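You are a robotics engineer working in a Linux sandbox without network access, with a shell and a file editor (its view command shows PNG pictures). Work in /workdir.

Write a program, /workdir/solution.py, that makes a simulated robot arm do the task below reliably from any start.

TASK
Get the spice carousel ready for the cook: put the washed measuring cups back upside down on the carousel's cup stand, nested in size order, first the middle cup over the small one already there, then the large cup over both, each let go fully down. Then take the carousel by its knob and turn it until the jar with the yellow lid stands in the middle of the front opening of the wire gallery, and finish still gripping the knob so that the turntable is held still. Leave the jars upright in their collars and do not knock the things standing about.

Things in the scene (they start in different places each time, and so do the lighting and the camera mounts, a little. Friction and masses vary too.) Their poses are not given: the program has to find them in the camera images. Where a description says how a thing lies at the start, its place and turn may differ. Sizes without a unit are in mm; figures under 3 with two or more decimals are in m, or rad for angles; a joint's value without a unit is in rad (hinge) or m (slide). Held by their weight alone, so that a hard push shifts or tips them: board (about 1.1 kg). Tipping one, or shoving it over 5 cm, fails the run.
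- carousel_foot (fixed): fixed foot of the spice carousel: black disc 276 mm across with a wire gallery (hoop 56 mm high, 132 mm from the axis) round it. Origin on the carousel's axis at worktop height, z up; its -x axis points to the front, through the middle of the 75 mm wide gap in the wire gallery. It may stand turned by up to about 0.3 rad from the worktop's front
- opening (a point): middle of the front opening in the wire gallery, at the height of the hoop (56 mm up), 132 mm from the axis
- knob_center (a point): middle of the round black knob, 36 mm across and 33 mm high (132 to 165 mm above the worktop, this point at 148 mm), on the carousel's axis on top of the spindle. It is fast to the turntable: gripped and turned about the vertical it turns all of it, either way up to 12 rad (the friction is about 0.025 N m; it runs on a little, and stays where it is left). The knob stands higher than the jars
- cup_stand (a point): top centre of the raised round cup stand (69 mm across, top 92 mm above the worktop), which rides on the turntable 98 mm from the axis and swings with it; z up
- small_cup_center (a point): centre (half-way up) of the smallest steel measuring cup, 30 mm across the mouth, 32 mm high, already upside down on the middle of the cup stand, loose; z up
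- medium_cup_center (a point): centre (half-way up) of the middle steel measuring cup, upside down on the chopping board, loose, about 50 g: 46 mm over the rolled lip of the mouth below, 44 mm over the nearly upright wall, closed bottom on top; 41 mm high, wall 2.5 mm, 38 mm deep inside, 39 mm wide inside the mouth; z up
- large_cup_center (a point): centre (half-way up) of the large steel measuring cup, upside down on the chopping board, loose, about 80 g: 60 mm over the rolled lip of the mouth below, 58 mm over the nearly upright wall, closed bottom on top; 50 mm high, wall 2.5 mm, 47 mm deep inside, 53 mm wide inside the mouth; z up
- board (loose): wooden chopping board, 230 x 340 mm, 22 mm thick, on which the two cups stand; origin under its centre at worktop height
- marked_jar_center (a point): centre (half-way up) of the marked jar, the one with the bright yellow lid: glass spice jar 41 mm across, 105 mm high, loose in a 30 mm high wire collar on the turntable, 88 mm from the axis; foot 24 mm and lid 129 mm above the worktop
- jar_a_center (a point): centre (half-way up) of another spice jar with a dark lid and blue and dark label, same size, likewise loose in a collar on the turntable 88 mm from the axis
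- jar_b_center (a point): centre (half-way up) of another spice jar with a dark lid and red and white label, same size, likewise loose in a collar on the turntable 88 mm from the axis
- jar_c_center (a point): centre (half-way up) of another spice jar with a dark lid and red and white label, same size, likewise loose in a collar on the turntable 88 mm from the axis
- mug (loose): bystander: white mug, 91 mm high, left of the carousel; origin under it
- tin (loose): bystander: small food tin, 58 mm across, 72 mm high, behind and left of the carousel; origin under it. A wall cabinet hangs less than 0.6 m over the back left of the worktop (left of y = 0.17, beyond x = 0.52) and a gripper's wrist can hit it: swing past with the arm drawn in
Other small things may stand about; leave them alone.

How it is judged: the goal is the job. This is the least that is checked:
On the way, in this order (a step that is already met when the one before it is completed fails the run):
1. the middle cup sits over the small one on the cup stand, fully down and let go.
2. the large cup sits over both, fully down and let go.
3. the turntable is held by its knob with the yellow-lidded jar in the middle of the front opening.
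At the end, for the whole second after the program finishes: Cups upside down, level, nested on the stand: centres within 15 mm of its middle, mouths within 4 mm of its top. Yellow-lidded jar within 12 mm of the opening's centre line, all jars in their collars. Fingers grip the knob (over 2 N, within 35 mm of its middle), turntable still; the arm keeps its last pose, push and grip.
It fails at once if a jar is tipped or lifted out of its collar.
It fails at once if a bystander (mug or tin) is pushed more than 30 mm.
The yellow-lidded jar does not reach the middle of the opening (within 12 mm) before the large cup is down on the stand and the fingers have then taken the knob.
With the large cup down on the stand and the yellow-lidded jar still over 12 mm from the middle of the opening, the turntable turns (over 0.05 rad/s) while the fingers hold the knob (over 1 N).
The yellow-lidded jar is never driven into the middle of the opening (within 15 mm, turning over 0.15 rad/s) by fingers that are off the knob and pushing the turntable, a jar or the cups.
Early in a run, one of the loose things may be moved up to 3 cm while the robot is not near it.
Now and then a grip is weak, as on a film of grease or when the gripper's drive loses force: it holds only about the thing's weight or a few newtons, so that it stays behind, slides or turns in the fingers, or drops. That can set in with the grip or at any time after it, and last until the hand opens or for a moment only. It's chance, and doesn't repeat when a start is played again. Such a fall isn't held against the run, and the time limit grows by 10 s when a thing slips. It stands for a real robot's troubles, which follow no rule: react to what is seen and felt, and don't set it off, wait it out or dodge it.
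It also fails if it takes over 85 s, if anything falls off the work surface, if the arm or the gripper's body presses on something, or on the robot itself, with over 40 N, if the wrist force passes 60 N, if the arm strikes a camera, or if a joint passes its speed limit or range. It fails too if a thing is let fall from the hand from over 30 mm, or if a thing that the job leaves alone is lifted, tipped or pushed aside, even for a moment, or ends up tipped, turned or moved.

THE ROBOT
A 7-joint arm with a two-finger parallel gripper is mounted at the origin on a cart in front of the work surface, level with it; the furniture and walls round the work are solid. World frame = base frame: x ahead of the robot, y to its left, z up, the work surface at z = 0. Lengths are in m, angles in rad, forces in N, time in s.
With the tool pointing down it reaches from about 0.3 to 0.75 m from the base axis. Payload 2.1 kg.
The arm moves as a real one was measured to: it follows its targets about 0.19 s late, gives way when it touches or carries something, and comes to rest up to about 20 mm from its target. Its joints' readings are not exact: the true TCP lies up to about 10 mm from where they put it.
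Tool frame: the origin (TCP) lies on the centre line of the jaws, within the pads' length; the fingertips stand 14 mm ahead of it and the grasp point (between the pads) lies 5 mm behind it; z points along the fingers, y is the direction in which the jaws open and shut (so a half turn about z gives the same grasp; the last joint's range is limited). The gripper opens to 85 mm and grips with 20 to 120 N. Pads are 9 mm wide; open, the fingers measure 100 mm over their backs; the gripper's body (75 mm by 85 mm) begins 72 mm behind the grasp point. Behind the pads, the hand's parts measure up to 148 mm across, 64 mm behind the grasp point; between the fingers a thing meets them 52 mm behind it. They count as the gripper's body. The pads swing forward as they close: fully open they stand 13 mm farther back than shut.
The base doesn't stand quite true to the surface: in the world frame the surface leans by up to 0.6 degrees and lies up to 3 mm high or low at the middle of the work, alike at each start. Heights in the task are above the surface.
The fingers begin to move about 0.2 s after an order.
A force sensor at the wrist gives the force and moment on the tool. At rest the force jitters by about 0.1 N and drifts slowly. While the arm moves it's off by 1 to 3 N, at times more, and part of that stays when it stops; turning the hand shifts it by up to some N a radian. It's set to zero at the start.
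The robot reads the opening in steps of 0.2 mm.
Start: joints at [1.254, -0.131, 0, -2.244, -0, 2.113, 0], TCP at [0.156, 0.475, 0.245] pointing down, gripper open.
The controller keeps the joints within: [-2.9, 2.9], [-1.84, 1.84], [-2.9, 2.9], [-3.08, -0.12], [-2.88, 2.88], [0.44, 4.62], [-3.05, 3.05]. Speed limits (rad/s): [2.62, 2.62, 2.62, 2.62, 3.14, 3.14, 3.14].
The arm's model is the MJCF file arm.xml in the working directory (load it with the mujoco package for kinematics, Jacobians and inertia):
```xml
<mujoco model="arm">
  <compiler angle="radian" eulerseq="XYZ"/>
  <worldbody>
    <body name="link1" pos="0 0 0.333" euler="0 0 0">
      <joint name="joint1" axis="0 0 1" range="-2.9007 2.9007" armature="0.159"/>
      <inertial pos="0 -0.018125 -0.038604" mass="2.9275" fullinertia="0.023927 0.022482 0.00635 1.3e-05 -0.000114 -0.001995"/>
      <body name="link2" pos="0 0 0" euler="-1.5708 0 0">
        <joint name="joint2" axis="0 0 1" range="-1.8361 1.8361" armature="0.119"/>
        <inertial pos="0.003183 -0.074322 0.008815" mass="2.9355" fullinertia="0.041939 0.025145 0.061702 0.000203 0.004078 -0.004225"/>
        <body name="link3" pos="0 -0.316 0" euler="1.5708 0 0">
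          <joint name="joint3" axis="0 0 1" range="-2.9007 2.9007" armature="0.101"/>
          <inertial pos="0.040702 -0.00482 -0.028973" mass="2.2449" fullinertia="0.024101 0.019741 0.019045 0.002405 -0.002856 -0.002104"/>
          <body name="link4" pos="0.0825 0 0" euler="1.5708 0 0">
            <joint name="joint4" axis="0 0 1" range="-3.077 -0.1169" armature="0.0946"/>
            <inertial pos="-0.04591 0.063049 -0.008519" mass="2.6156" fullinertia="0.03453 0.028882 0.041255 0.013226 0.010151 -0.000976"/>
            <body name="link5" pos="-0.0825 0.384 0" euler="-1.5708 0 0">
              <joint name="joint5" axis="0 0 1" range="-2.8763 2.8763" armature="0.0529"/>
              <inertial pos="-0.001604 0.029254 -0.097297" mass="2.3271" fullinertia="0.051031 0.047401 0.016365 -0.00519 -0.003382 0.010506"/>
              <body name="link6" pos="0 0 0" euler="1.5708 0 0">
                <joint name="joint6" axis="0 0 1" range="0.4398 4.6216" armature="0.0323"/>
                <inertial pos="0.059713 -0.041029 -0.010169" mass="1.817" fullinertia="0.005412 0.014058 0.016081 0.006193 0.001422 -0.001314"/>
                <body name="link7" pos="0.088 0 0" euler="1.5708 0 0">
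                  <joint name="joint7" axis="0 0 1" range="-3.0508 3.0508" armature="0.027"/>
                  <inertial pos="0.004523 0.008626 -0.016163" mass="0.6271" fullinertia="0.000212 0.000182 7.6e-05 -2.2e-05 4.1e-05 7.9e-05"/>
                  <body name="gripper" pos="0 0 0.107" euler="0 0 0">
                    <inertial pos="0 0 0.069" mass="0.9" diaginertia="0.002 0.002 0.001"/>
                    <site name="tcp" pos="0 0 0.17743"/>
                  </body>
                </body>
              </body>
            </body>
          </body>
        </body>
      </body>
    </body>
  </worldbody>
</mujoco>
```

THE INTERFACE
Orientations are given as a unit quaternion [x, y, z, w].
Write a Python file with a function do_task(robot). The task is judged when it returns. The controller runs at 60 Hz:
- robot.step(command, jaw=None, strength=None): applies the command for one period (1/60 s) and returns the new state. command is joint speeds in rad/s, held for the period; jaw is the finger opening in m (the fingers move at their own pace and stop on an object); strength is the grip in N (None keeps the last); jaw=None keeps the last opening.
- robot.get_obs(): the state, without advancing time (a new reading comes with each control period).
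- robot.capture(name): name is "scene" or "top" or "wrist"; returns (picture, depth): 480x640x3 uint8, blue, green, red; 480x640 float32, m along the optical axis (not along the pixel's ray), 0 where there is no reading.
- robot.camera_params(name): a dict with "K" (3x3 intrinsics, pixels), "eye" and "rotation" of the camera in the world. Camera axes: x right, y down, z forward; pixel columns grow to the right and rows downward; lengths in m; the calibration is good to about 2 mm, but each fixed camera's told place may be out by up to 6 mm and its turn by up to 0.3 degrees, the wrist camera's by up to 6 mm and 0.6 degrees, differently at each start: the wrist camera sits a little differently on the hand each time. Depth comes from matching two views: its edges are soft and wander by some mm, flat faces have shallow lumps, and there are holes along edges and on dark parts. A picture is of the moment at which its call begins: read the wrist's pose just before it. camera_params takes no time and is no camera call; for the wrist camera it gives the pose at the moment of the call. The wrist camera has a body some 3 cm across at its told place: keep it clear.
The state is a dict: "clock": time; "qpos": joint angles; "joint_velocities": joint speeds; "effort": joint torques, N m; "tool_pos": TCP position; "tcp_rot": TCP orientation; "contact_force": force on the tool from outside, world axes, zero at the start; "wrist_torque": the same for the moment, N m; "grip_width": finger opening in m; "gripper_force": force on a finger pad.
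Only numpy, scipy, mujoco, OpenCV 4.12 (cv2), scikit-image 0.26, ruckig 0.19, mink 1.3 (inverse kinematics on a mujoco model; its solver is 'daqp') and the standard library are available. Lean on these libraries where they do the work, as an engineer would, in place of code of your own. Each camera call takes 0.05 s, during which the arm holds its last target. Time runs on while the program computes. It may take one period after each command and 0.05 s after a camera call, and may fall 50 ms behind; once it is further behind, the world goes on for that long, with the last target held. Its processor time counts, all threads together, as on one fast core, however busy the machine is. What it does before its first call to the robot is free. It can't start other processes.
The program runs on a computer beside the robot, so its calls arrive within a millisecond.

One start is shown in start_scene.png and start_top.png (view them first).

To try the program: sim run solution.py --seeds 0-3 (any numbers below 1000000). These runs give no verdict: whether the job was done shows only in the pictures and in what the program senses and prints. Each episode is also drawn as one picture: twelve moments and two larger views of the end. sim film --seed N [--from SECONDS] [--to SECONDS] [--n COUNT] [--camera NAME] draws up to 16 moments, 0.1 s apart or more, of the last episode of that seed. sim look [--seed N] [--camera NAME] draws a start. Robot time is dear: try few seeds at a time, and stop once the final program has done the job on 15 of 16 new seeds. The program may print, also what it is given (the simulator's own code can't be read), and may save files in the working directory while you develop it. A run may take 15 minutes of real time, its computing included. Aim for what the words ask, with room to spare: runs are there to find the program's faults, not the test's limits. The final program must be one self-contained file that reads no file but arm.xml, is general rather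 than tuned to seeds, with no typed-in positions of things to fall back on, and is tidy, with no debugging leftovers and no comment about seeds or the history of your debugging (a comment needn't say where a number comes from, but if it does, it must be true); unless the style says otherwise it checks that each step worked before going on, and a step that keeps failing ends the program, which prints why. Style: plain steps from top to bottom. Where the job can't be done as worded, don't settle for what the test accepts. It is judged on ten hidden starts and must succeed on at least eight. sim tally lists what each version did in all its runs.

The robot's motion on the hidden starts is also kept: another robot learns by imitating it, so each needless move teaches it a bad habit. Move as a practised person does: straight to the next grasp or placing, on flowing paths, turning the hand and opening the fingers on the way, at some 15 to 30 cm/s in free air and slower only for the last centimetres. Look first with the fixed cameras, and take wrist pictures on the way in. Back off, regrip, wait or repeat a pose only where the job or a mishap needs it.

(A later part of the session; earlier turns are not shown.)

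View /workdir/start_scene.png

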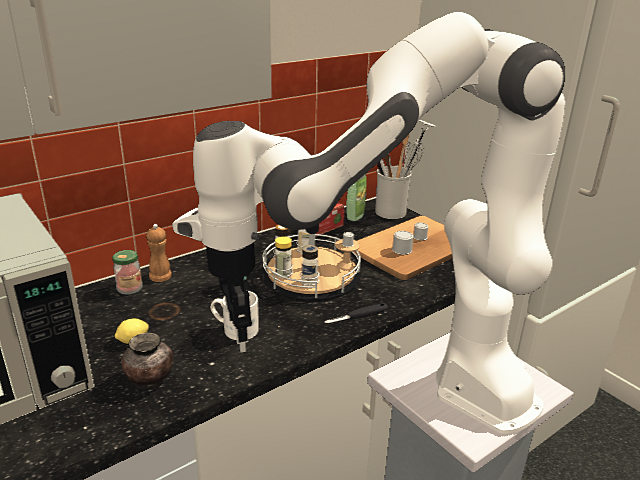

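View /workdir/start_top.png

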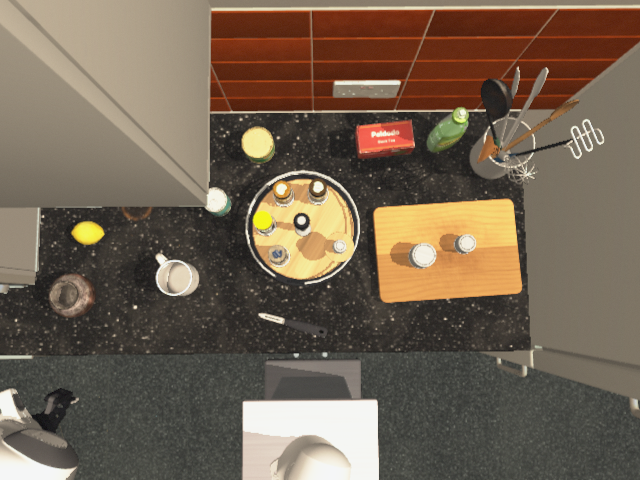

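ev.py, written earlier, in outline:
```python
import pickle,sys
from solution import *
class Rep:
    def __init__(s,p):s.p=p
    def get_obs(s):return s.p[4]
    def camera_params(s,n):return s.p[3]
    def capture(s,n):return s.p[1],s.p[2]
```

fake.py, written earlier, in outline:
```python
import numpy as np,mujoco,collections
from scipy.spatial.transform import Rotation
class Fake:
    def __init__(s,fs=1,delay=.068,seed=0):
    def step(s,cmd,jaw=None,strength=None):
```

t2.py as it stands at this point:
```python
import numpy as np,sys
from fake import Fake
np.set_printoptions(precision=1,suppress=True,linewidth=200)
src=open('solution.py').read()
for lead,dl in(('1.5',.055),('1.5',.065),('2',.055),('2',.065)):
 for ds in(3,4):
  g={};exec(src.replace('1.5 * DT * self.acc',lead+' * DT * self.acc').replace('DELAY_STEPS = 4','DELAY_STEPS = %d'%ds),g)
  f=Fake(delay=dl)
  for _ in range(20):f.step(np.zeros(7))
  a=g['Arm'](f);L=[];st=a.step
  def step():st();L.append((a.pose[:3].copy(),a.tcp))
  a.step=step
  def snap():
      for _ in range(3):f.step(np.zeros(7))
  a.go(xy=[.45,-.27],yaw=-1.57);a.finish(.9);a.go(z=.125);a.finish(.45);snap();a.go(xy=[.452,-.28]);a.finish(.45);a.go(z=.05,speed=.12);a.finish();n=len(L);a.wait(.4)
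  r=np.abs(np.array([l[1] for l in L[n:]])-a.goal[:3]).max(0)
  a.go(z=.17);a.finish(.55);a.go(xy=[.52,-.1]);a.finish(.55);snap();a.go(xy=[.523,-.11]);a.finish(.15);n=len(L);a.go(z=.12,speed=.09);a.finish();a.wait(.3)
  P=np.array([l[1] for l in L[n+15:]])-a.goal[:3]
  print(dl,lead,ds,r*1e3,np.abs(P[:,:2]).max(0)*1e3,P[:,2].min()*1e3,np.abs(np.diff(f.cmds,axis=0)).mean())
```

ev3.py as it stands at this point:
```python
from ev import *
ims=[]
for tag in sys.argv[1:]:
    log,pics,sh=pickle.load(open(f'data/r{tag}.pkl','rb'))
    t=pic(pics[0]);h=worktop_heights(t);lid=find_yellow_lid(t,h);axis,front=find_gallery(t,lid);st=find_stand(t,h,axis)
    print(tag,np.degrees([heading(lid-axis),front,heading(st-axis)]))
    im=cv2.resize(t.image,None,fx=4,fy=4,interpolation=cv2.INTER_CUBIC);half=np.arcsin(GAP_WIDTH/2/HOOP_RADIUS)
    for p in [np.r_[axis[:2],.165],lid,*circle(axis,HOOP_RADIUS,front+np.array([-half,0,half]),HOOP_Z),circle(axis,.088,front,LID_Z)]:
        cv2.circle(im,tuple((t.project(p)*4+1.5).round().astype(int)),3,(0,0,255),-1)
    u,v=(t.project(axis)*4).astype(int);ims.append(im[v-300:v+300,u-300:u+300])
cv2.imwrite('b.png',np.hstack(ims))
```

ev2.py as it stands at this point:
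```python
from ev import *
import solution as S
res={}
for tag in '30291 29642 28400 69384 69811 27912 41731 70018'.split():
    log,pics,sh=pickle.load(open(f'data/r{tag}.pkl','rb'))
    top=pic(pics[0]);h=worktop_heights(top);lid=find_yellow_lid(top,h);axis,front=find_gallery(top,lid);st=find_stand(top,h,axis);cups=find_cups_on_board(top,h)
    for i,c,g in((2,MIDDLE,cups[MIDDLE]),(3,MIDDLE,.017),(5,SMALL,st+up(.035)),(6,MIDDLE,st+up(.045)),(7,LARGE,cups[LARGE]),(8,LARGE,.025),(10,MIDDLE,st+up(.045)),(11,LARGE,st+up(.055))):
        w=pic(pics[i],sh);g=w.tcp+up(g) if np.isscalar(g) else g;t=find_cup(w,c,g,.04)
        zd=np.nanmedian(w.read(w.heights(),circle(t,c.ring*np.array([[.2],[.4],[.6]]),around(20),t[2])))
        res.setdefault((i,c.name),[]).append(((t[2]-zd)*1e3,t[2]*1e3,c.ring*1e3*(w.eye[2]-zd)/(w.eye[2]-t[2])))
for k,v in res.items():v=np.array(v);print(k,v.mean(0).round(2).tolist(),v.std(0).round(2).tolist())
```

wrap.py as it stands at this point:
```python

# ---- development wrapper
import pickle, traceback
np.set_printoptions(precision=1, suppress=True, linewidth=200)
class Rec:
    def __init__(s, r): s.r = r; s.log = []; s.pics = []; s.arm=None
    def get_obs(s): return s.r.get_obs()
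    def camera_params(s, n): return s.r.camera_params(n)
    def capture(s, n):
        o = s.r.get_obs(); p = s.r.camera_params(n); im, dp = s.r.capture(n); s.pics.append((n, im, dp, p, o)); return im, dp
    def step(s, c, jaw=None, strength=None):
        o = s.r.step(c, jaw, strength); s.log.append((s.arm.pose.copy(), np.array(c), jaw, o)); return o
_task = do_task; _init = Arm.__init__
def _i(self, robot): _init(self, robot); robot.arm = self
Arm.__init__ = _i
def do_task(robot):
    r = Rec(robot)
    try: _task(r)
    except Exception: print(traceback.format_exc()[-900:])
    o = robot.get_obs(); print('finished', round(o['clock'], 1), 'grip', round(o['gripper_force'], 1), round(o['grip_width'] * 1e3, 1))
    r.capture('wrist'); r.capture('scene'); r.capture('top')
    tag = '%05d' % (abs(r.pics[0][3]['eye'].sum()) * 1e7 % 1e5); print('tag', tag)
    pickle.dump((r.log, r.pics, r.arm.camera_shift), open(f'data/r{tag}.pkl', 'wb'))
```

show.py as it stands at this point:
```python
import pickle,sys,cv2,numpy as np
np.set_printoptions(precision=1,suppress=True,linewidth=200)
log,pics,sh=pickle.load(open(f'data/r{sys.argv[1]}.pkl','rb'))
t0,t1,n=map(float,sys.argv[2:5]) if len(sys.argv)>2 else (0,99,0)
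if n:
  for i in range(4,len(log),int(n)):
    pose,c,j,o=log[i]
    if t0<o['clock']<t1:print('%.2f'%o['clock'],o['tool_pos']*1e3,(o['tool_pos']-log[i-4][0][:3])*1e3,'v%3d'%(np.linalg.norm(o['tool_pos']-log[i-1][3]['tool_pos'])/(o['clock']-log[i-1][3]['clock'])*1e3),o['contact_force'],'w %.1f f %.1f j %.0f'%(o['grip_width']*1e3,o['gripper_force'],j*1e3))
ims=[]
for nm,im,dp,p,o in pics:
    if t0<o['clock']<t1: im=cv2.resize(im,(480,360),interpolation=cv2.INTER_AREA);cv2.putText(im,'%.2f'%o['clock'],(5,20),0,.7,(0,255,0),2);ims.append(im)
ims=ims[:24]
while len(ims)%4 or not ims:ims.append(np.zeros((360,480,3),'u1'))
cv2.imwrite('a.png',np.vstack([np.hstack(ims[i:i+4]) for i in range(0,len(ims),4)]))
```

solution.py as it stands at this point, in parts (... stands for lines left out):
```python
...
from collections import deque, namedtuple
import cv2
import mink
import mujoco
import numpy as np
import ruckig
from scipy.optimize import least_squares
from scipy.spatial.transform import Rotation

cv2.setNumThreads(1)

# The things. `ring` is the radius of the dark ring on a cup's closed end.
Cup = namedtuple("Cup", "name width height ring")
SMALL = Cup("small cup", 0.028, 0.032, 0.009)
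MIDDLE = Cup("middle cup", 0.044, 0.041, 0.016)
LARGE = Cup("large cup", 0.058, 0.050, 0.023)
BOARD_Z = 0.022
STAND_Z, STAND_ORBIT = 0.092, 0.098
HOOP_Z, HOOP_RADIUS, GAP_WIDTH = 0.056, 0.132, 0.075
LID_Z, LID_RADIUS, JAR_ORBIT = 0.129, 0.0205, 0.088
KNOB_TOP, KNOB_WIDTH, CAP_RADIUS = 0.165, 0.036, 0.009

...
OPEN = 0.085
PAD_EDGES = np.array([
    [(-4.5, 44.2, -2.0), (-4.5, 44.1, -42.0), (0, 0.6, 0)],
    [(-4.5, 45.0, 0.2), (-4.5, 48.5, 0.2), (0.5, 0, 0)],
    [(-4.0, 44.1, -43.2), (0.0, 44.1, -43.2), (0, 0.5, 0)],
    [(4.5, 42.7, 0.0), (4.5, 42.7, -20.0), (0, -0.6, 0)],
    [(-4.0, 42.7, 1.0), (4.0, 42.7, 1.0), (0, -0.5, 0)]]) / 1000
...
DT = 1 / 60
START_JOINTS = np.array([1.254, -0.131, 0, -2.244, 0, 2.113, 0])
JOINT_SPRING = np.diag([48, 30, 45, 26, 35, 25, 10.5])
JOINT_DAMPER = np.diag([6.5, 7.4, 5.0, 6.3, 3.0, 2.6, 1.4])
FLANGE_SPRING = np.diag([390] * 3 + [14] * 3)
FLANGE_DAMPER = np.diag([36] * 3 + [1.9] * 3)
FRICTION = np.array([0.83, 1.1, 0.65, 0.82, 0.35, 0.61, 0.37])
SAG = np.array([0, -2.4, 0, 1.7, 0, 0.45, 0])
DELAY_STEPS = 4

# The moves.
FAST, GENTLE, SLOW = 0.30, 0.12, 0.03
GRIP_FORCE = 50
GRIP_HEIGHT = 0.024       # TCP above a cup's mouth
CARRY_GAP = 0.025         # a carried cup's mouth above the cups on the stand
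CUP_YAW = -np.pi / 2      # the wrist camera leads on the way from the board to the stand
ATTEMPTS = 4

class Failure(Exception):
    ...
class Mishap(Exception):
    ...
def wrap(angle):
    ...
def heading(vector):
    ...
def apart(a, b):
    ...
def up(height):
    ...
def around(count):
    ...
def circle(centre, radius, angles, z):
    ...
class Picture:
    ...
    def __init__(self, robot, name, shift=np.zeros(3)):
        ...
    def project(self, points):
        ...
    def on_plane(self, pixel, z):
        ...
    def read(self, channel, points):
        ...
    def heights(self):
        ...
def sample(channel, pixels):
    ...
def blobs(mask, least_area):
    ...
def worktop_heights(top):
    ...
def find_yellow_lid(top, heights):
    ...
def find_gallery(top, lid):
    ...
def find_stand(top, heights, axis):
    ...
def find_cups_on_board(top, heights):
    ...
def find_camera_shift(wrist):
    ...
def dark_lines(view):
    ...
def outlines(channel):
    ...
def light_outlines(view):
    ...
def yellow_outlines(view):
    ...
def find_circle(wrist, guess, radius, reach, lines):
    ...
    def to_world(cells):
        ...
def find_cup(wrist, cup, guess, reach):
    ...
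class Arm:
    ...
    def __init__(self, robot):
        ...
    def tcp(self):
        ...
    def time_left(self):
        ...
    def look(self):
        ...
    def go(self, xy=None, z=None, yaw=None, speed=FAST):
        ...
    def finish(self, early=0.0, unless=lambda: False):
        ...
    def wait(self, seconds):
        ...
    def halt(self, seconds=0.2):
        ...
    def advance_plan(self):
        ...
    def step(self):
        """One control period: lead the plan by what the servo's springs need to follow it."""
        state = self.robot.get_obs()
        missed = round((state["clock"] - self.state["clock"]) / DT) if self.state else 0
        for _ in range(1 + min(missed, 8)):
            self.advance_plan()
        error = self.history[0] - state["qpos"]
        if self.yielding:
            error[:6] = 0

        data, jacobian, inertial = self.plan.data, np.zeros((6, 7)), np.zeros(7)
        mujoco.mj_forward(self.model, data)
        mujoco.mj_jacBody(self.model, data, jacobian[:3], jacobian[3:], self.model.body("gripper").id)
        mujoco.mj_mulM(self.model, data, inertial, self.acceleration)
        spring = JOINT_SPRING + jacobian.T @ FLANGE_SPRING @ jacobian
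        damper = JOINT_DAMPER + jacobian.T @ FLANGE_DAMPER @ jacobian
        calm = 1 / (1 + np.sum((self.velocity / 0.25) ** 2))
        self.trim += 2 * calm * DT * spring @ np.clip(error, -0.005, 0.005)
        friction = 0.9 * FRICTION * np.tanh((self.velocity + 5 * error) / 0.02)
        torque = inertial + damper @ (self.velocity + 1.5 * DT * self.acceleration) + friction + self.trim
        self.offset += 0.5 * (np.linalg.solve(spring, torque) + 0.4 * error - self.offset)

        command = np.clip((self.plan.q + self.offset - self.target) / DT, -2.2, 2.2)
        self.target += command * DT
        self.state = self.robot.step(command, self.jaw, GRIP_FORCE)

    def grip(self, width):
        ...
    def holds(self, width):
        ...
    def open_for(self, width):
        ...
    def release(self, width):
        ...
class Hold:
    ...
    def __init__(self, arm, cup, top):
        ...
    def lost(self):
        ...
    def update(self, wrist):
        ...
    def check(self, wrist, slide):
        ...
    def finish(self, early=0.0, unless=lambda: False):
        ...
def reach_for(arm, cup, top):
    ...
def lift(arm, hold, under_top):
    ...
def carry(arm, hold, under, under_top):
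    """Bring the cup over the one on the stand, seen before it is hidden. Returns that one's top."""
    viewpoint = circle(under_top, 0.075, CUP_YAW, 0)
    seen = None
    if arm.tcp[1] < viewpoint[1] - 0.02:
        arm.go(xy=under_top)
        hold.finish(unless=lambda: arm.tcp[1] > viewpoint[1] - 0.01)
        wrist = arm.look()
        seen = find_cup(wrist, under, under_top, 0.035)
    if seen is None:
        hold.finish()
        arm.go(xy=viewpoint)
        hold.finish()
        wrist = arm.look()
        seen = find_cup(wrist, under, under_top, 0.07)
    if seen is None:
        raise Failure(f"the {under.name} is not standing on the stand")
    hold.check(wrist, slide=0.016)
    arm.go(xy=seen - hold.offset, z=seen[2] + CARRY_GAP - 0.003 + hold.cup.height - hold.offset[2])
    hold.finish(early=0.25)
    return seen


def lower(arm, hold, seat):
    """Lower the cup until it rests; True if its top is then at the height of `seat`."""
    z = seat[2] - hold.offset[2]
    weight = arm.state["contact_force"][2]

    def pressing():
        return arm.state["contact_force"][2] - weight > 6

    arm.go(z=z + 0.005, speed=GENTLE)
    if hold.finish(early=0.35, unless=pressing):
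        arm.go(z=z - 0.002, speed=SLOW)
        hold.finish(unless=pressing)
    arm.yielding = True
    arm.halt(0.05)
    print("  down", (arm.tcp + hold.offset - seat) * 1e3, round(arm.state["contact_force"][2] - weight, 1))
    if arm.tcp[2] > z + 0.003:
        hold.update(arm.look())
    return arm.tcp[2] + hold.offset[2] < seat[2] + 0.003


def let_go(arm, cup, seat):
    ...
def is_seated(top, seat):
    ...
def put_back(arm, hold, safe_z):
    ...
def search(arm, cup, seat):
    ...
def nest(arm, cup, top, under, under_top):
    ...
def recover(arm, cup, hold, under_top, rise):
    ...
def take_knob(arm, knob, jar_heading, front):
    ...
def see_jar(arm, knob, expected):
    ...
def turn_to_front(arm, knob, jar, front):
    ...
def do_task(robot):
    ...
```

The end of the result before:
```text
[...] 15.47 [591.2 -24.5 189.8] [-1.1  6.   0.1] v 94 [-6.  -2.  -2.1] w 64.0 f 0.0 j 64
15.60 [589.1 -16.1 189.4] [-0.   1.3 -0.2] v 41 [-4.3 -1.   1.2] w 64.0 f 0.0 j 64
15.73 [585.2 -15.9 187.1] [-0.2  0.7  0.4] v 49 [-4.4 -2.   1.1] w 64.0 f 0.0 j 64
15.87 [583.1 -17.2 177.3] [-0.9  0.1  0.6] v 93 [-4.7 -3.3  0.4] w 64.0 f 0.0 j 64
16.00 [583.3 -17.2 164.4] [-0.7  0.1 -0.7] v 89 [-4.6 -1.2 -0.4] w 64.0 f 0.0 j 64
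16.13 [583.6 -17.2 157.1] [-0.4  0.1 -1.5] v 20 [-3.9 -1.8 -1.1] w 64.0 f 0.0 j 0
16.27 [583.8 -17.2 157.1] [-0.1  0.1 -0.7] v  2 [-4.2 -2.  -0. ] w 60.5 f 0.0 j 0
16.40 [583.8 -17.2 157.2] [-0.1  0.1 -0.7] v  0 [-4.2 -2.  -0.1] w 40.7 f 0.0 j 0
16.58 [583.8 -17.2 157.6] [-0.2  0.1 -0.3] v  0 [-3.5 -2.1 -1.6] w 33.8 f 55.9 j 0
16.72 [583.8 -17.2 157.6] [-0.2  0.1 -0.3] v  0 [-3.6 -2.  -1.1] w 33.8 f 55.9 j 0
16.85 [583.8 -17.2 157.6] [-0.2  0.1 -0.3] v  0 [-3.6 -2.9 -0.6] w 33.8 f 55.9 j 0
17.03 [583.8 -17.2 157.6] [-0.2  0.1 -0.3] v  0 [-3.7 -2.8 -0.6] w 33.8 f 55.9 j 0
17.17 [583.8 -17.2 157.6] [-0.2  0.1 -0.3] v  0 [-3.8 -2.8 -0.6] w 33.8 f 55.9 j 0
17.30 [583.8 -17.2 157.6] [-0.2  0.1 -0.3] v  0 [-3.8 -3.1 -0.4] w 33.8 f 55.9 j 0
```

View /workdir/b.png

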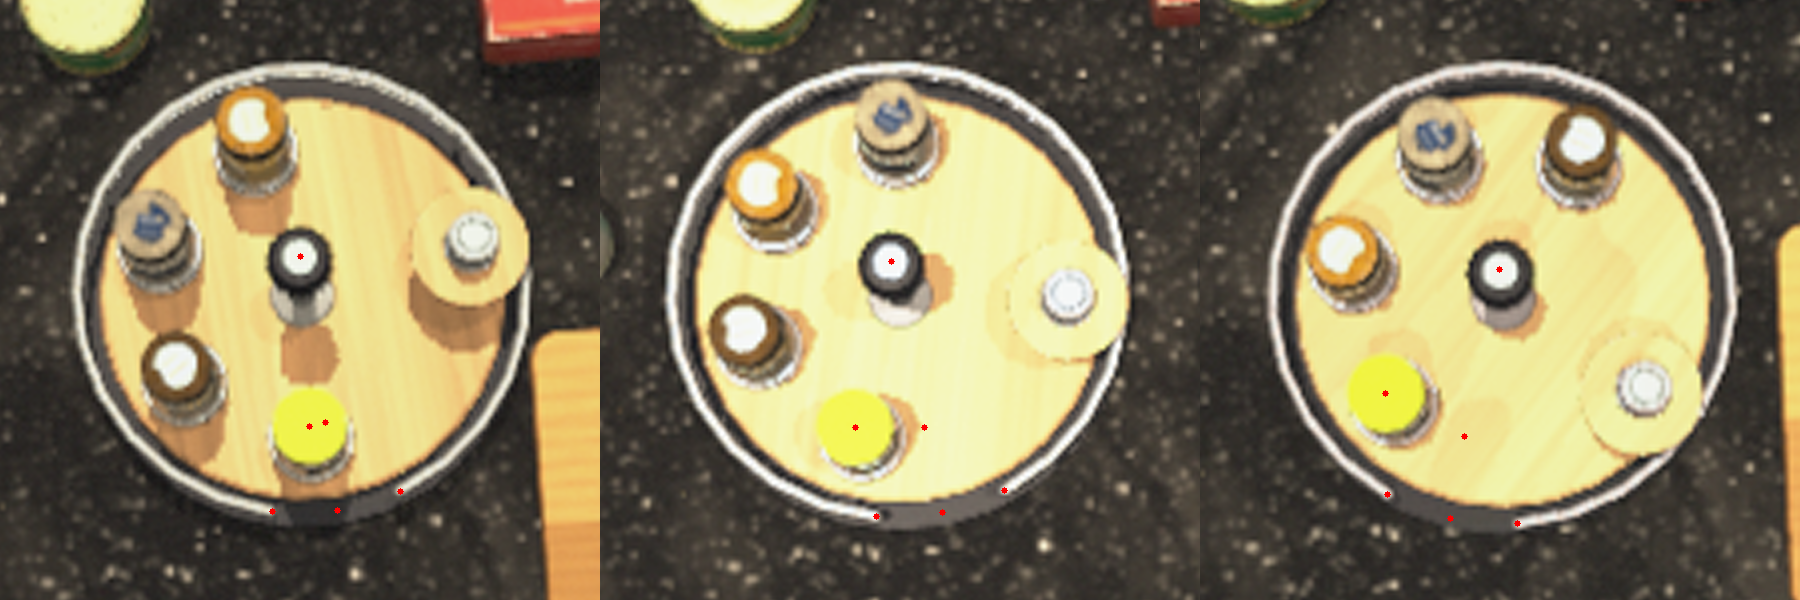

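```bash
cd /workdir; sed -i 's/0.032, 0.009)/0.032, 0.00895)/; s/0.041, 0.016)/0.041, 0.01595)/; s/0.050, 0.023)/0.050, 0.02295)/' solution.py
cat > ev2.py <<'E'
from ev import *
for tag in sys.argv[1:]:
    log,pics,sh=pickle.load(open(f'data/r{tag}.pkl','rb'))
    top=pic(pics[0]);h=worktop_heights(top);lid=find_yellow_lid(top,h);axis,front=find_gallery(top,lid);st=find_stand(top,h,axis)
    T={i:find_cup(pic(pics[i],sh),c,g,.04) for i,c,g in((5,SMALL,st+up(.035)),(6,MIDDLE,st+up(.045)),(10,MIDDLE,st+up(.045)),(11,LARGE,st+up(.055)))}
    w=pic(pics[13],sh);k=find_circle(w,w.tcp+up(.016),CAP_RADIUS,.01,light_outlines);l=find_circle(w,circle(k,.088,heading(lid-axis),k[2]-.037),LID_RADIUS,.04,yellow_outlines)
    print(tag,'Mfar-Sfar',(T[10]-T[5])*1e3,'Lnear-Mnear',(T[11]-T[6])*1e3,'Mnear-Mfar',(T[6]-T[10])*1e3,'table moved %.3f'%wrap(heading(l-k)-heading(lid-axis)))
E
python ev2.py 30291 29642 28400 69384 69811 27912 41731 70018; python show.py 28400 12.3 14.5 4
```

```text
30291 Mfar-Sfar [ 0.7 -0.8  9.9] Lnear-Mnear [ 0.8 -0.3  9.1] Mnear-Mfar [ 0.3 -0.1  0.7] table moved 0.051
29642 Mfar-Sfar [-0.4 -1.5  8.7] Lnear-Mnear [-0.6 -2.5  8.9] Mnear-Mfar [1.8 1.1 1.5] table moved 0.065
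28400 Mfar-Sfar [-0.7 -2.6  8.9] Lnear-Mnear [-1.3 -3.2  8.9] Mnear-Mfar [2.1 1.4 1.4] table moved 0.057
69384 Mfar-Sfar [-0.  -1.8  8.6] Lnear-Mnear [-0.2 -2.2  8.9] Mnear-Mfar [1.  1.1 0.8] table moved 0.057
69811 Mfar-Sfar [-0.3 -0.8  8.4] Lnear-Mnear [-0.5 -2.3  8.9] Mnear-Mfar [1.8 0.9 1.3] table moved 0.047
27912 Mfar-Sfar [-0.6 -1.7  8.9] Lnear-Mnear [-0.6 -1.6  9. ] Mnear-Mfar [1.7 1.  1.4] table moved 0.065
41731 Mfar-Sfar [ 1.  -0.2  9.2] Lnear-Mnear [-0.1 -1.2  9. ] Mnear-Mfar [0.3 0.  1.3] table moved 0.049
70018 Mfar-Sfar [0.5 1.4 8.6] Lnear-Mnear [-0.   0.4  9. ] Mnear-Mfar [ 0.8 -0.8  0.4] table moved 0.061
12.37 [ 486.8 -254.1  185.5] [ 0.   3.2 -0.9] v290 [6.8 3.  0.5] w 56.6 f 54.9 j 0
12.43 [ 487.1 -234.9  186.1] [-0.4  2.4 -0.3] v288 [ 4.5  3.9 -0.9] w 56.6 f 54.9 j 0
12.50 [ 487.4 -215.7  186.3] [-0.8  1.6 -0.1] v288 [ 4.2  3.2 -0.4] w 56.6 f 54.9 j 0
12.57 [ 487.8 -196.2  186.2] [-1.1  1.1 -0.2] v293 [ 5.4  5.  -0.8] w 56.6 f 54.9 j 0
12.68 [ 488.9 -161.8  185.6] [-0.6 15.7 -0.7] v294 [ 7.9  6.9 -1. ] w 56.6 f 54.9 j 0
12.75 [ 489.5 -144.2  185.4] [-1.   1.3 -0.8] v247 [3.6 6.5 0.3] w 56.6 f 54.9 j 0
12.82 [ 489.7 -129.4  184.8] [-1.   1.1 -0.6] v207 [ 6.8  7.  -0.1] w 56.6 f 54.9 j 0
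12.88 [ 489.5 -117.8  183.2] [-1.1  1.1 -0.6] v158 [ 6.2  6.7 -0.3] w 56.6 f 54.9 j 0
12.95 [ 489.  -109.5  181.5] [-1.3  0.8 -1. ] v108 [ 5.2  5.7 -1. ] w 56.6 f 54.9 j 0
13.02 [ 488.7 -104.3  180.4] [-1.6  0.2 -1.4] v 63 [ 5.5  6.9 -0.4] w 56.6 f 54.9 j 0
13.08 [ 488.7 -101.7  180.2] [-1.7 -0.5 -1.1] v 26 [ 5.7  6.3 -0.6] w 56.6 f 54.9 j 0
13.15 [ 488.8 -101.1  179.4] [-1.6 -1.2 -0.1] v 19 [ 5.5  5.3 -0.3] w 56.6 f 54.9 j 0
13.22 [ 489.2 -101.2  176.4] [-1.2 -1.5  0.9] v 62 [ 5.7  6.1 -0.4] w 56.6 f 54.9 j 0
13.28 [ 489.4 -101.2  170.2] [-1.1 -1.5  0.9] v109 [5.7 6.8 0.5] w 56.6 f 54.9 j 0
13.35 [ 489.2 -101.1  161.8] [-1.2 -1.4 -0. ] v134 [3.2 6.2 0.8] w 56.6 f 54.9 j 0
13.42 [ 489.8 -101.1  153.2] [-0.6 -1.4 -0.6] v117 [6.1 6.3 0.1] w 56.6 f 54.9 j 0
13.48 [ 489.9 -101.   144.9] [-0.5 -1.4 -0.9] v125 [ 5.   5.3 -0.5] w 56.6 f 54.9 j 0
13.55 [ 489.7 -101.   136.7] [-0.7 -1.3 -1.3] v119 [ 5.8  5.  -0.7] w 56.6 f 54.9 j 0
13.62 [ 489.6 -100.9  129.3] [-0.8 -1.2 -1.7] v105 [ 4.8  6.6 -1.9] w 56.6 f 54.9 j 0
13.68 [ 489.6 -100.9  123.1] [-0.8 -1.2 -1.8] v 85 [ 4.5  6.4 -1.2] w 56.6 f 54.9 j 0
13.75 [ 490.9 -101.2  120.5] [ 0.5 -1.5 -0.1] v 53 [6.  3.4 0.8] w 56.6 f 54.9 j 0
13.82 [ 491.6 -101.2  120.6] [ 1.2 -1.5  2.3] v  1 [5.6 5.1 0.3] w 56.6 f 55.1 j 85
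13.88 [ 491.7 -101.2  120.9] [ 1.3 -1.6  2.6] v  2 [ 5.5  5.4 -0.1] w 56.6 f 54.9 j 85
13.95 [ 491.6 -101.2  120.7] [ 1.2 -1.5  2.5] v  3 [ 5.4  5.4 -0.6] w 56.6 f 54.9 j 85
14.02 [ 491.5 -101.2  120.6] [ 1.1 -1.5  2.4] v  0 [5.4 5.1 0.3] w 62.7 f 0.0 j 85
14.08 [ 491.5 -101.2  120.6] [ 1.1 -1.5  2.4] v  0 [5.6 5.2 0.1] w 72.6 f 0.0 j 85
14.15 [ 491.5 -101.2  120.6] [ 1.1 -1.5  2.3] v  0 [5.6 5.1 0.3] w 82.5 f 0.0 j 85
14.22 [ 491.4 -101.2  120.6] [ 1.  -1.5  1.6] v  4 [5.6 5.1 0. ] w 85.0 f 0.0 j 85
14.28 [ 490.6 -101.   121.1] [ 0.2 -1.3 -0.3] v 23 [ 5.3  4.9 -1.4] w 85.0 f 0.0 j 85
14.35 [ 489.6 -100.8  124.1] [-0.8 -1.1 -2. ] v 66 [ 4.8  5.1 -1.7] w 85.0 f 0.0 j 85
14.47 [ 489.2 -100.6  138.2] [-1.2 -1.   4.8] v153 [5.  2.6 1.4] w 85.0 f 0.0 j 85
```

```bash
cd /workdir; cat > t2.py <<'E'
import numpy as np,itertools
from fake import Fake
np.set_printoptions(precision=1,suppress=True,linewidth=200)
src=open('solution.py').read()
for lam,ki,ff,kp in [(5,2,.9,.4),(10,2,.9,.4),(10,3,.9,.4),(10,2,1,.4),(15,2,1,.4),(10,3,1,.6),(15,3,1,.6),(10,4,1,.6)]:
 out=[]
 for fs in(.8,1,1.25):
  R=[]
  for cx,sx in((.45,.52),(.49,.485),(.48,.6)):
   g={};exec(src.replace('+ 5 * error','+ %g * error'%lam).replace('+= 2 * calm','+= %g * calm'%ki).replace('0.9 * FRICTION','%g * FRICTION'%ff).replace('0.4 * error','%g * error'%kp),g)
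   f=Fake(fs,delay=.07)
   for _ in range(20):f.step(np.zeros(7))
   a=g['Arm'](f);L=[];st=a.step
   def step():st();L.append(a.tcp)
   a.step=step
   def snap():
      for _ in range(3):f.step(np.zeros(7))
   a.go(xy=[cx,-.3],yaw=-1.57);a.finish(.8);a.go(z=.125);a.finish(.4);snap();a.go(xy=[cx+.002,-.31]);a.finish(.45);a.go(z=.05,speed=.12);a.finish();n=len(L);a.wait(.4)
   r=np.abs(np.array(L[n:])-a.goal[:3])[:,:2].max()
   a.go(z=.175);a.finish(.55);a.go(xy=[sx,-.1]);a.finish(unless=lambda:a.tcp[1]>-.17);snap();a.go(xy=[sx+.002,-.106]);a.finish(.25);a.go(z=.13,speed=.12);a.finish(.2);a.go(z=.118,speed=.03);a.finish();a.wait(.3)
   P=np.array(L[-120:]);P=P[P[:,2]<.155]-a.goal[:3]
   R.append([r*1e3,*np.abs(P[:,:2]).max(0)*1e3,np.abs(np.diff(f.cmds,axis=0)).mean()*1e3])
  out.append(np.max(R,0))
 print(lam,ki,ff,kp,*out)
E
python t2.py
```

```text
5 2 0.9 0.4 [ 0.9  0.7  0.4 17.8] [ 1.   1.   0.4 17.3] [ 0.7  1.4  0.8 16.9]
10 2 0.9 0.4 [ 0.8  0.8  0.4 18.9] [ 0.9  1.   0.3 17.9] [ 0.6  1.2  0.8 16.6]
10 3 0.9 0.4 [ 0.7  0.8  0.3 19. ] [ 1.   1.1  0.4 18. ] [ 0.8  1.4  0.4 17.1]
10 2 1 0.4 [ 0.5  0.8  0.6 20.7] [ 0.8  0.9  0.3 19.2] [ 0.7  1.1  0.6 17.9]
15 2 1 0.4 [ 0.5  1.   0.5 23.8] [ 0.8  0.9  0.3 20.5] [ 0.6  1.   0.6 18.2]
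10 3 1 0.6 [ 0.4  1.1  0.4 21.1] [ 0.6  1.1  0.3 19.3] [ 0.9  1.3  0.4 18.5]
15 3 1 0.6 [ 0.7  1.2  0.3 24.5] [ 0.6  1.   0.2 20.8] [ 0.7  1.2  0.4 19.2]
10 4 1 0.6 [ 0.3  1.1  0.4 21.1] [ 0.6  1.   0.4 19.4] [ 1.   1.3  0.5 18.8]
```

```bash
cd /workdir; python - <<'E'
s=open('solution.py').read()
s=s.replace('+ 5 * error','+ 12 * error').replace('+= 2 * calm','+= 3 * calm').replace('0.9 * FRICTION','0.95 * FRICTION').replace('0.4 * error','0.5 * error')
s=s.replace("FAST, GENTLE, SLOW = 0.30, 0.12, 0.03","FAST, GENTLE, SLOW = 0.30, 0.12, 0.025")
s=s.replace("""    arm.go(z=z + 0.005, speed=GENTLE)
    if hold.finish(early=0.35, unless=pressing):
        arm.go(z=z - 0.002, speed=SLOW)""","""    arm.go(z=z + 0.009, speed=GENTLE)
    if hold.finish(early=0.2, unless=pressing):
        arm.go(z=z - 0.001, speed=SLOW)""")
s=s.replace("circle(under_top, 0.075, CUP_YAW, 0)","circle(under_top, 0.065, CUP_YAW, 0)")
s=s.replace("arm.tcp[2] > z + 0.003","arm.tcp[2] > z + 0.004").replace("< seat[2] + 0.003","< seat[2] + 0.004")
open('solution.py','w').write(s)
w=open('wrap.py').read()
w=w.replace("""        o = s.r.step(c, jaw, strength);""","""        o = s.r.get_obs()
        if FAULT and not s.done:
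            if s.w is None and jaw == 0 and o['gripper_force'] > 5 and abs(o['grip_width'] - FAULT[0]) < .004 and FAULT[1](o['tool_pos'], o): s.w = o['grip_width'] + FAULT[2]; print('FAULT', o['clock'])
            if s.w is not None:
                if jaw > 0: s.done = True
                elif FAULT[3] and s.n > FAULT[3]: s.done = True
                else: jaw = s.w; s.n += 1
        o = s.r.step(c, jaw, strength);""").replace("s.arm=None","s.arm=None; s.w=None; s.done=False; s.n=0")
open('wrap.py','w').write(w)
E
cat > dev.sh <<'E'
(cat solution.py; echo "FAULT=${2:-None}"; cat wrap.py) > dev.py; sim run dev.py --seeds $1
E
sh dev.sh 10 "(.044,lambda p,o:True,.003,0)"; sh dev.sh 11 "(.058,lambda p,o:p[2]>.075,.003,12)"; sh dev.sh 12 "(.044,lambda p,o:p[2]>.16,.003,12)";  sh dev.sh 13 "(.034,lambda p,o:abs(o['joint_velocities'][6])>.3,.003,0)"
```

```text
seed 10: ran (23.22 s, 0.07 s of it while the program computed)
  peaks (forces smoothed over 0.04 s; joint_speed as a share of its limit): {'wrist_N': 9.82, 'joint_speed': 0.34}
  printed:
    FAULT 4.8167
    middle cup [ 493.1 -280.    68.3] [-0.4  1.8 15.8] 4.9
      moved True [ 1.  -1.  -9.2] 0.0
    middle cup: it slipped in the fingers 5.25 [ 492.5 -280.1   61.6]
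      down [ 0.2  0.6 -2.7] -2.8
    middle cup [ 492.4 -279.7   68.2] [-0.3  0.7 16.5] 8.9
      moved True [ 0.1 -0.  -0. ] 52.2
      moved True [ 0.1 -0.  -0. ] 52.2
      down [ 0.7 -0.3  0.6] 0.7
      placed [ 0.4 -0.4  0.6]
    large cup [ 484.3 -400.1   78.3] [-0.3  0.8 24.7] 15.1
      moved True [ 0.1 -0.2 -0.2] 55.1
      moved True [ 0.1 -0.1 -0.1] 55.2
      down [ 0.6 -0.6  1. ] 0.5
      placed [ 0.3 -0.9  0.7]
      turn 0.043 -0.000 54  turn -0.002 0.001 54Done.
    finished 21.8 grip 53.5 33.8
    tag 96805
seed 10 drawn, picture: /workdir/pics/film_19_10.png
1 run
seed 11: stopped at 31.09 s: the program stopped with an error, or used up its computing time (31.09 s, 0.06 s of it while the program computed)
  peaks (forces smoothed over 0.04 s; joint_speed as a share of its limit): {'wrist_N': 11.62, 'joint_speed': 0.47}
  printed:
    Traceback (most recent call last):
      File "/workdir/dev.py", line 730, in do_task
        pickle.dump((r.log, r.pics, r.arm.camera_shift), open(f'data/r{tag}.pkl', 'wb'))
        ~~~~~~~~~~~^^^^^^^^^^^^^^^^^^^^^^^^^^^^^^^^^^^^^^^^^^^^^^^^^^^^^^^^^^^^^^^^^^^^^
    OSError: [Errno 27] File too large
    middle cup [ 455.3 -372.7   66.4] [-0.3  2.  18.1] 5.2
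      moved True [ 0.1 -0.1 -0.1] 52.2
      moved True [ 0.  -0.1 -0.1] 52.3
      down [ 0.7 -0.5  0.6] -0.4
      placed [ 0.3 -0.8  1. ]
    large cup: it is not where it was 11.9083 [ 455.6 -209.6  162.7]
    large cup [ 459.5 -258.4   74.8] [-0.4  1.9 25.9] 15.3
      moved True [ 0.2 -0.2 -0.1] 54.4
    FAULT 15.8083
    large cup: it dropped 16.2917 [ 458.8 -249.3  181.3]
    large cup [ 451.1 -289.9   74.9] [-0.5  3.5 25.8] 20.0
      moved True [ 0.2 -0.2 -0.2] 54.6
      moved True [ 0.1 -0.1 -0.1] 54.6
      down [ 0.8 -0.5  0.8] 0.0
      placed [ 0.4 -0.8  1.8]
    turntable: the knob is not in sight
      turn 2.402 -0.002 56  turn 1.973 0.001 57  turn 1.515 0.004 57  turn 1.058 0.007 56  turn 0.602 0.008 56  turn 0.149 0.011 56  turn -0.020 0.011 56Done.
    finished 30.9 grip 55.5 33.6
    tag 79658
seed 11 drawn, picture: /workdir/pics/film_20_11.png
1 run
seed 12: ran (9.91 s, 0.06 s of it while the program computed)
  peaks (forces smoothed over 0.04 s; joint_speed as a share of its limit): {'wrist_N': 6.66, 'joint_speed': 0.34}
  printed:
    middle cup [ 531.4 -350.8   69.5] [-0.3  1.7 16. ] 5.2
      moved True [ 0.1 -0.1 -0.1] 52.4
    FAULT 6.0083
    middle cup: it dropped 6.4917 [ 518.6 -231.6  173.4]
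    Stopped: the middle cup is not standing upside down anywhere in sight
    finished 8.5 grip 0.0 72.1
    tag 67602
seed 12 drawn, picture: /workdir/pics/film_21_12.png
1 run
seed 13: stopped at 30.63 s: the program stopped with an error, or used up its computing time (30.63 s, 0.07 s of it while the program computed)
  peaks (forces smoothed over 0.04 s; joint_speed as a share of its limit): {'wrist_N': 8.66, 'joint_speed': 0.45}
  printed:
    Traceback (most recent call last):
      File "/workdir/dev.py", line 730, in do_task
        pickle.dump((r.log, r.pics, r.arm.camera_shift), open(f'data/r{tag}.pkl', 'wb'))
        ~~~~~~~~~~~^^^^^^^^^^^^^^^^^^^^^^^^^^^^^^^^^^^^^^^^^^^^^^^^^^^^^^^^^^^^^^^^^^^^^
    OSError: [Errno 27] File too large
    middle cup [ 437.3 -275.5   67.1] [-0.3  1.3 15.7] 4.8
      moved True [ 0.1 -0.1 -0.1] 51.9
      moved True [ 0.2  5.9 -1.8] 28.5
    middle cup: it slipped in the fingers 6.3333 [ 480.2 -113.   174.3]
      down [ 0.7  6.  -0.9] 0.8
    middle cup [ 437.6 -269.5   67.1] [-0.3  0.5 16.4] 12.0
      moved True [ 0.1 -0.1 -0.1] 52.5
      moved True [ 0.1 -0.  -0. ] 52.5
      down [ 0.4 -0.3 -0.3] -0.5
      placed [ 0.3 -0.5 -0.6]
    large cup [ 465.3 -403.1   77.3] [-0.2  1.1 25. ] 18.6
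      moved True [ 0.1 -0.2 -0.2] 54.1
      moved True [ 0.2 -0.1 -0. ] 54.1
      down [ 0.6 -0.2  0.1] 0.4
      placed [ 0.4 -0.3 -0.3]
    FAULT 25.0167
      turn 2.480 -0.001 55  turn 2.257 -0.206 0turntable: the knob slipped in the fingers
      turn 2.178 -0.001 54  turn 1.747 0.003 55  turn 1.289 0.007 54  turn 0.830 0.012 54  turn 0.368 0.017 54  turn -0.005 0.022 54  turn -0.034 0.022 54Done.
    finished 30.5 grip 53.6 33.8
    tag 70496
seed 13 drawn, picture: /workdir/pics/film_22_13.png
1 run
```

```bash
cd /workdir; python - <<'E'
w=open('wrap.py').read()
w=w.replace("    pickle.dump((r.log, r.pics, r.arm.camera_shift), open(f'data/r{tag}.pkl', 'wb'))","""    pickle.dump((r.log, len(r.pics), r.arm.camera_shift), open(f'data/r{tag}.pkl', 'wb'))
    for i, p in enumerate(r.pics): pickle.dump(p, open(f'data/r{tag}_{i}.pkl', 'wb'))""")
open('wrap.py','w').write(w)
open('ld.py','w').write('''import pickle
def load(tag):
    log,pics,sh=pickle.load(open(f'data/r{tag}.pkl','rb'))
    if isinstance(pics,int):pics=[pickle.load(open(f'data/r{tag}_{i}.pkl','rb')) for i in range(pics)]
    return log,pics,sh
''')
import re
for f in('show.py','ev.py','ev2.py','ev3.py'):
    s=open(f).read();s=re.sub(r"pickle.load\(open\(f'data/r\{(.*?)\}.pkl','rb'\)\)",r"load(\1)",s);open(f,'w').write('from ld import load\n'+s)
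E
rm data/r79658.pkl data/r70496.pkl; python ev3.py 96805; python show.py 67602; sh dev.sh 11; sim film --seed 12 --from 6.0 --to 7.5 --n 16 --camera wrist
```

View /workdir/a.png

```text
96805 [ 159.8  167.8 -103.2]
seed 11: ran (27.59 s, 0.06 s of it while the program computed)
  peaks (forces smoothed over 0.04 s; joint_speed as a share of its limit): {'wrist_N': 11.67, 'joint_speed': 0.47}
  printed:
    middle cup [ 455.3 -372.7   66.4] [-0.3  2.  18.1] 5.2
      moved True [ 0.1 -0.1 -0.1] 52.2
      moved True [ 0.  -0.1 -0.1] 52.3
      down [ 0.7 -0.5  0.6] -0.4
      placed [ 0.3 -0.8  1. ]
    large cup: it is not where it was 11.9083 [ 455.6 -209.6  162.7]
    large cup [ 459.5 -258.4   74.8] [-0.4  1.9 25.9] 15.3
      moved True [ 0.2 -0.2 -0.1] 54.4
      moved True [ 0.1 -0.1 -0. ] 54.4
      down [ 0.9 -0.6  0.9] -0.6
      placed [ 0.5 -0.8  1.7]
    turntable: the knob is not in sight
      turn 2.404 -0.002 56  turn 1.975 0.001 57  turn 1.517 0.004 57  turn 1.060 0.007 56  turn 0.604 0.008 56  turn 0.151 0.010 56  turn -0.019 0.011 56Done.
    finished 26.1 grip 55.6 33.6
    tag 79658
seed 11 drawn, picture: /workdir/pics/film_23_11.png
1 run
picture: /workdir/pics/part_0_12.png
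```

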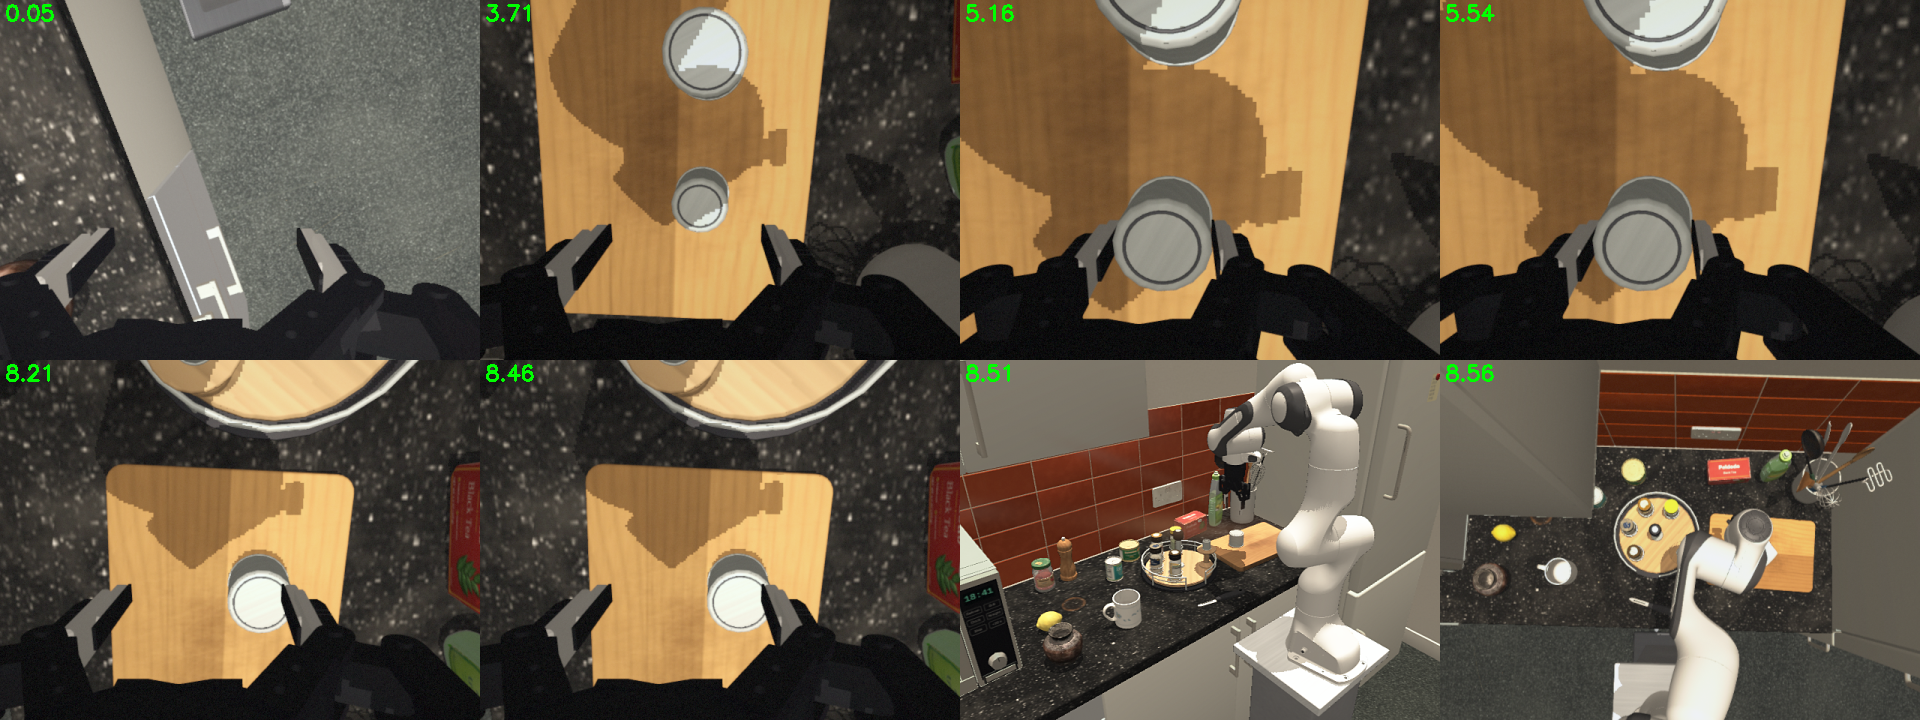

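```bash
cd /workdir; python show.py 79658 8 21; python ev3.py 79658;cat > ev4.py <<'E'
from ev import *
for tag in sys.argv[1:]:
    log,pics,sh=load(tag)
    top=pic(pics[0]);h=worktop_heights(top);lid=find_yellow_lid(top,h);axis,front=find_gallery(top,lid);print(axis,find_cups_on_board(top,h))
    for p in pics[8:-3]:
        w=pic(p,sh)
        if apart(w.tcp,axis)<.04:
            k=find_circle(w,np.r_[axis[:2],.171],CAP_RADIUS,.03,light_outlines);l=find_circle(w,circle(axis,.088,heading(lid-axis),.135),LID_RADIUS,.04,yellow_outlines)
            print(p[4]['clock'],w.tcp*1e3,k is not None and k*1e3,l is not None and k is not None and '%.3f'%wrap(heading(l-k)-heading(lid-axis)))
E
python ev4.py 79658 96805
```

View /workdir/a.png

```text
79658 [  20.   163.8 -133.2]
[0.5 0.  0. ] {Cup(name='large cup', width=0.058, height=0.05, ring=0.02295): array([ 0.4, -0.3,  0.1]), Cup(name='middle cup', width=0.044, height=0.041, ring=0.01595): array([ 0.4, -0.4,  0.1])}
21.6583 [515.    9.  186.6] [545.4  35.6 185.9] False
22.125 [530.8  32.7 186.5] [544.   32.4 172.7] 0.022
23.2917 [544.5  33.1 159.7] [543.9  32.6 172.1] 0.020
23.6917 [544.5  33.1 159.7] [544.   32.6 172.2] 0.104
24.0917 [544.   33.3 159.7] [543.7  32.9 172.4] 0.530
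24.4917 [543.4  33.4 159.7] [543.3  33.  172.5] -0.023
24.8917 [542.8  33.1 159.7] [542.9  32.9 172.5] 0.429
25.2917 [542.4  32.5 159.7] [542.4  32.7 172.9] False
25.6917 [542.3  31.8 159.7] [542.5  32.2 172.5] False
26.0917 [542.3  31.6 159.7] [542.5  32.  172.4] False
[ 0.6 -0.   0. ] {Cup(name='large cup', width=0.058, height=0.05, ring=0.02295): array([ 0.5, -0.4,  0.1]), Cup(name='middle cup', width=0.044, height=0.041, ring=0.01595): array([ 0.5, -0.3,  0.1])}
19.8 [551.6 -58.1 189.2] [560.2 -31.4 172.4] 0.047
20.9167 [561.2 -31.1 159. ] [560.5 -30.3 173.3] 0.053
21.3167 [561.2 -31.1 159. ] [560.5 -30.4 173.3] 0.110
21.7167 [561.2 -31.1 159. ] [560.4 -30.3 173.4] 0.155
Traceback (most recent call last):
  File "/workdir/show.py", line 5, in <module>
    t0,t1,n=map(float,sys.argv[2:5]) if len(sys.argv)>2 else (0,99,0)
    ^^^^^^^
ValueError: not enough values to unpack (expected 3, got 2)
```

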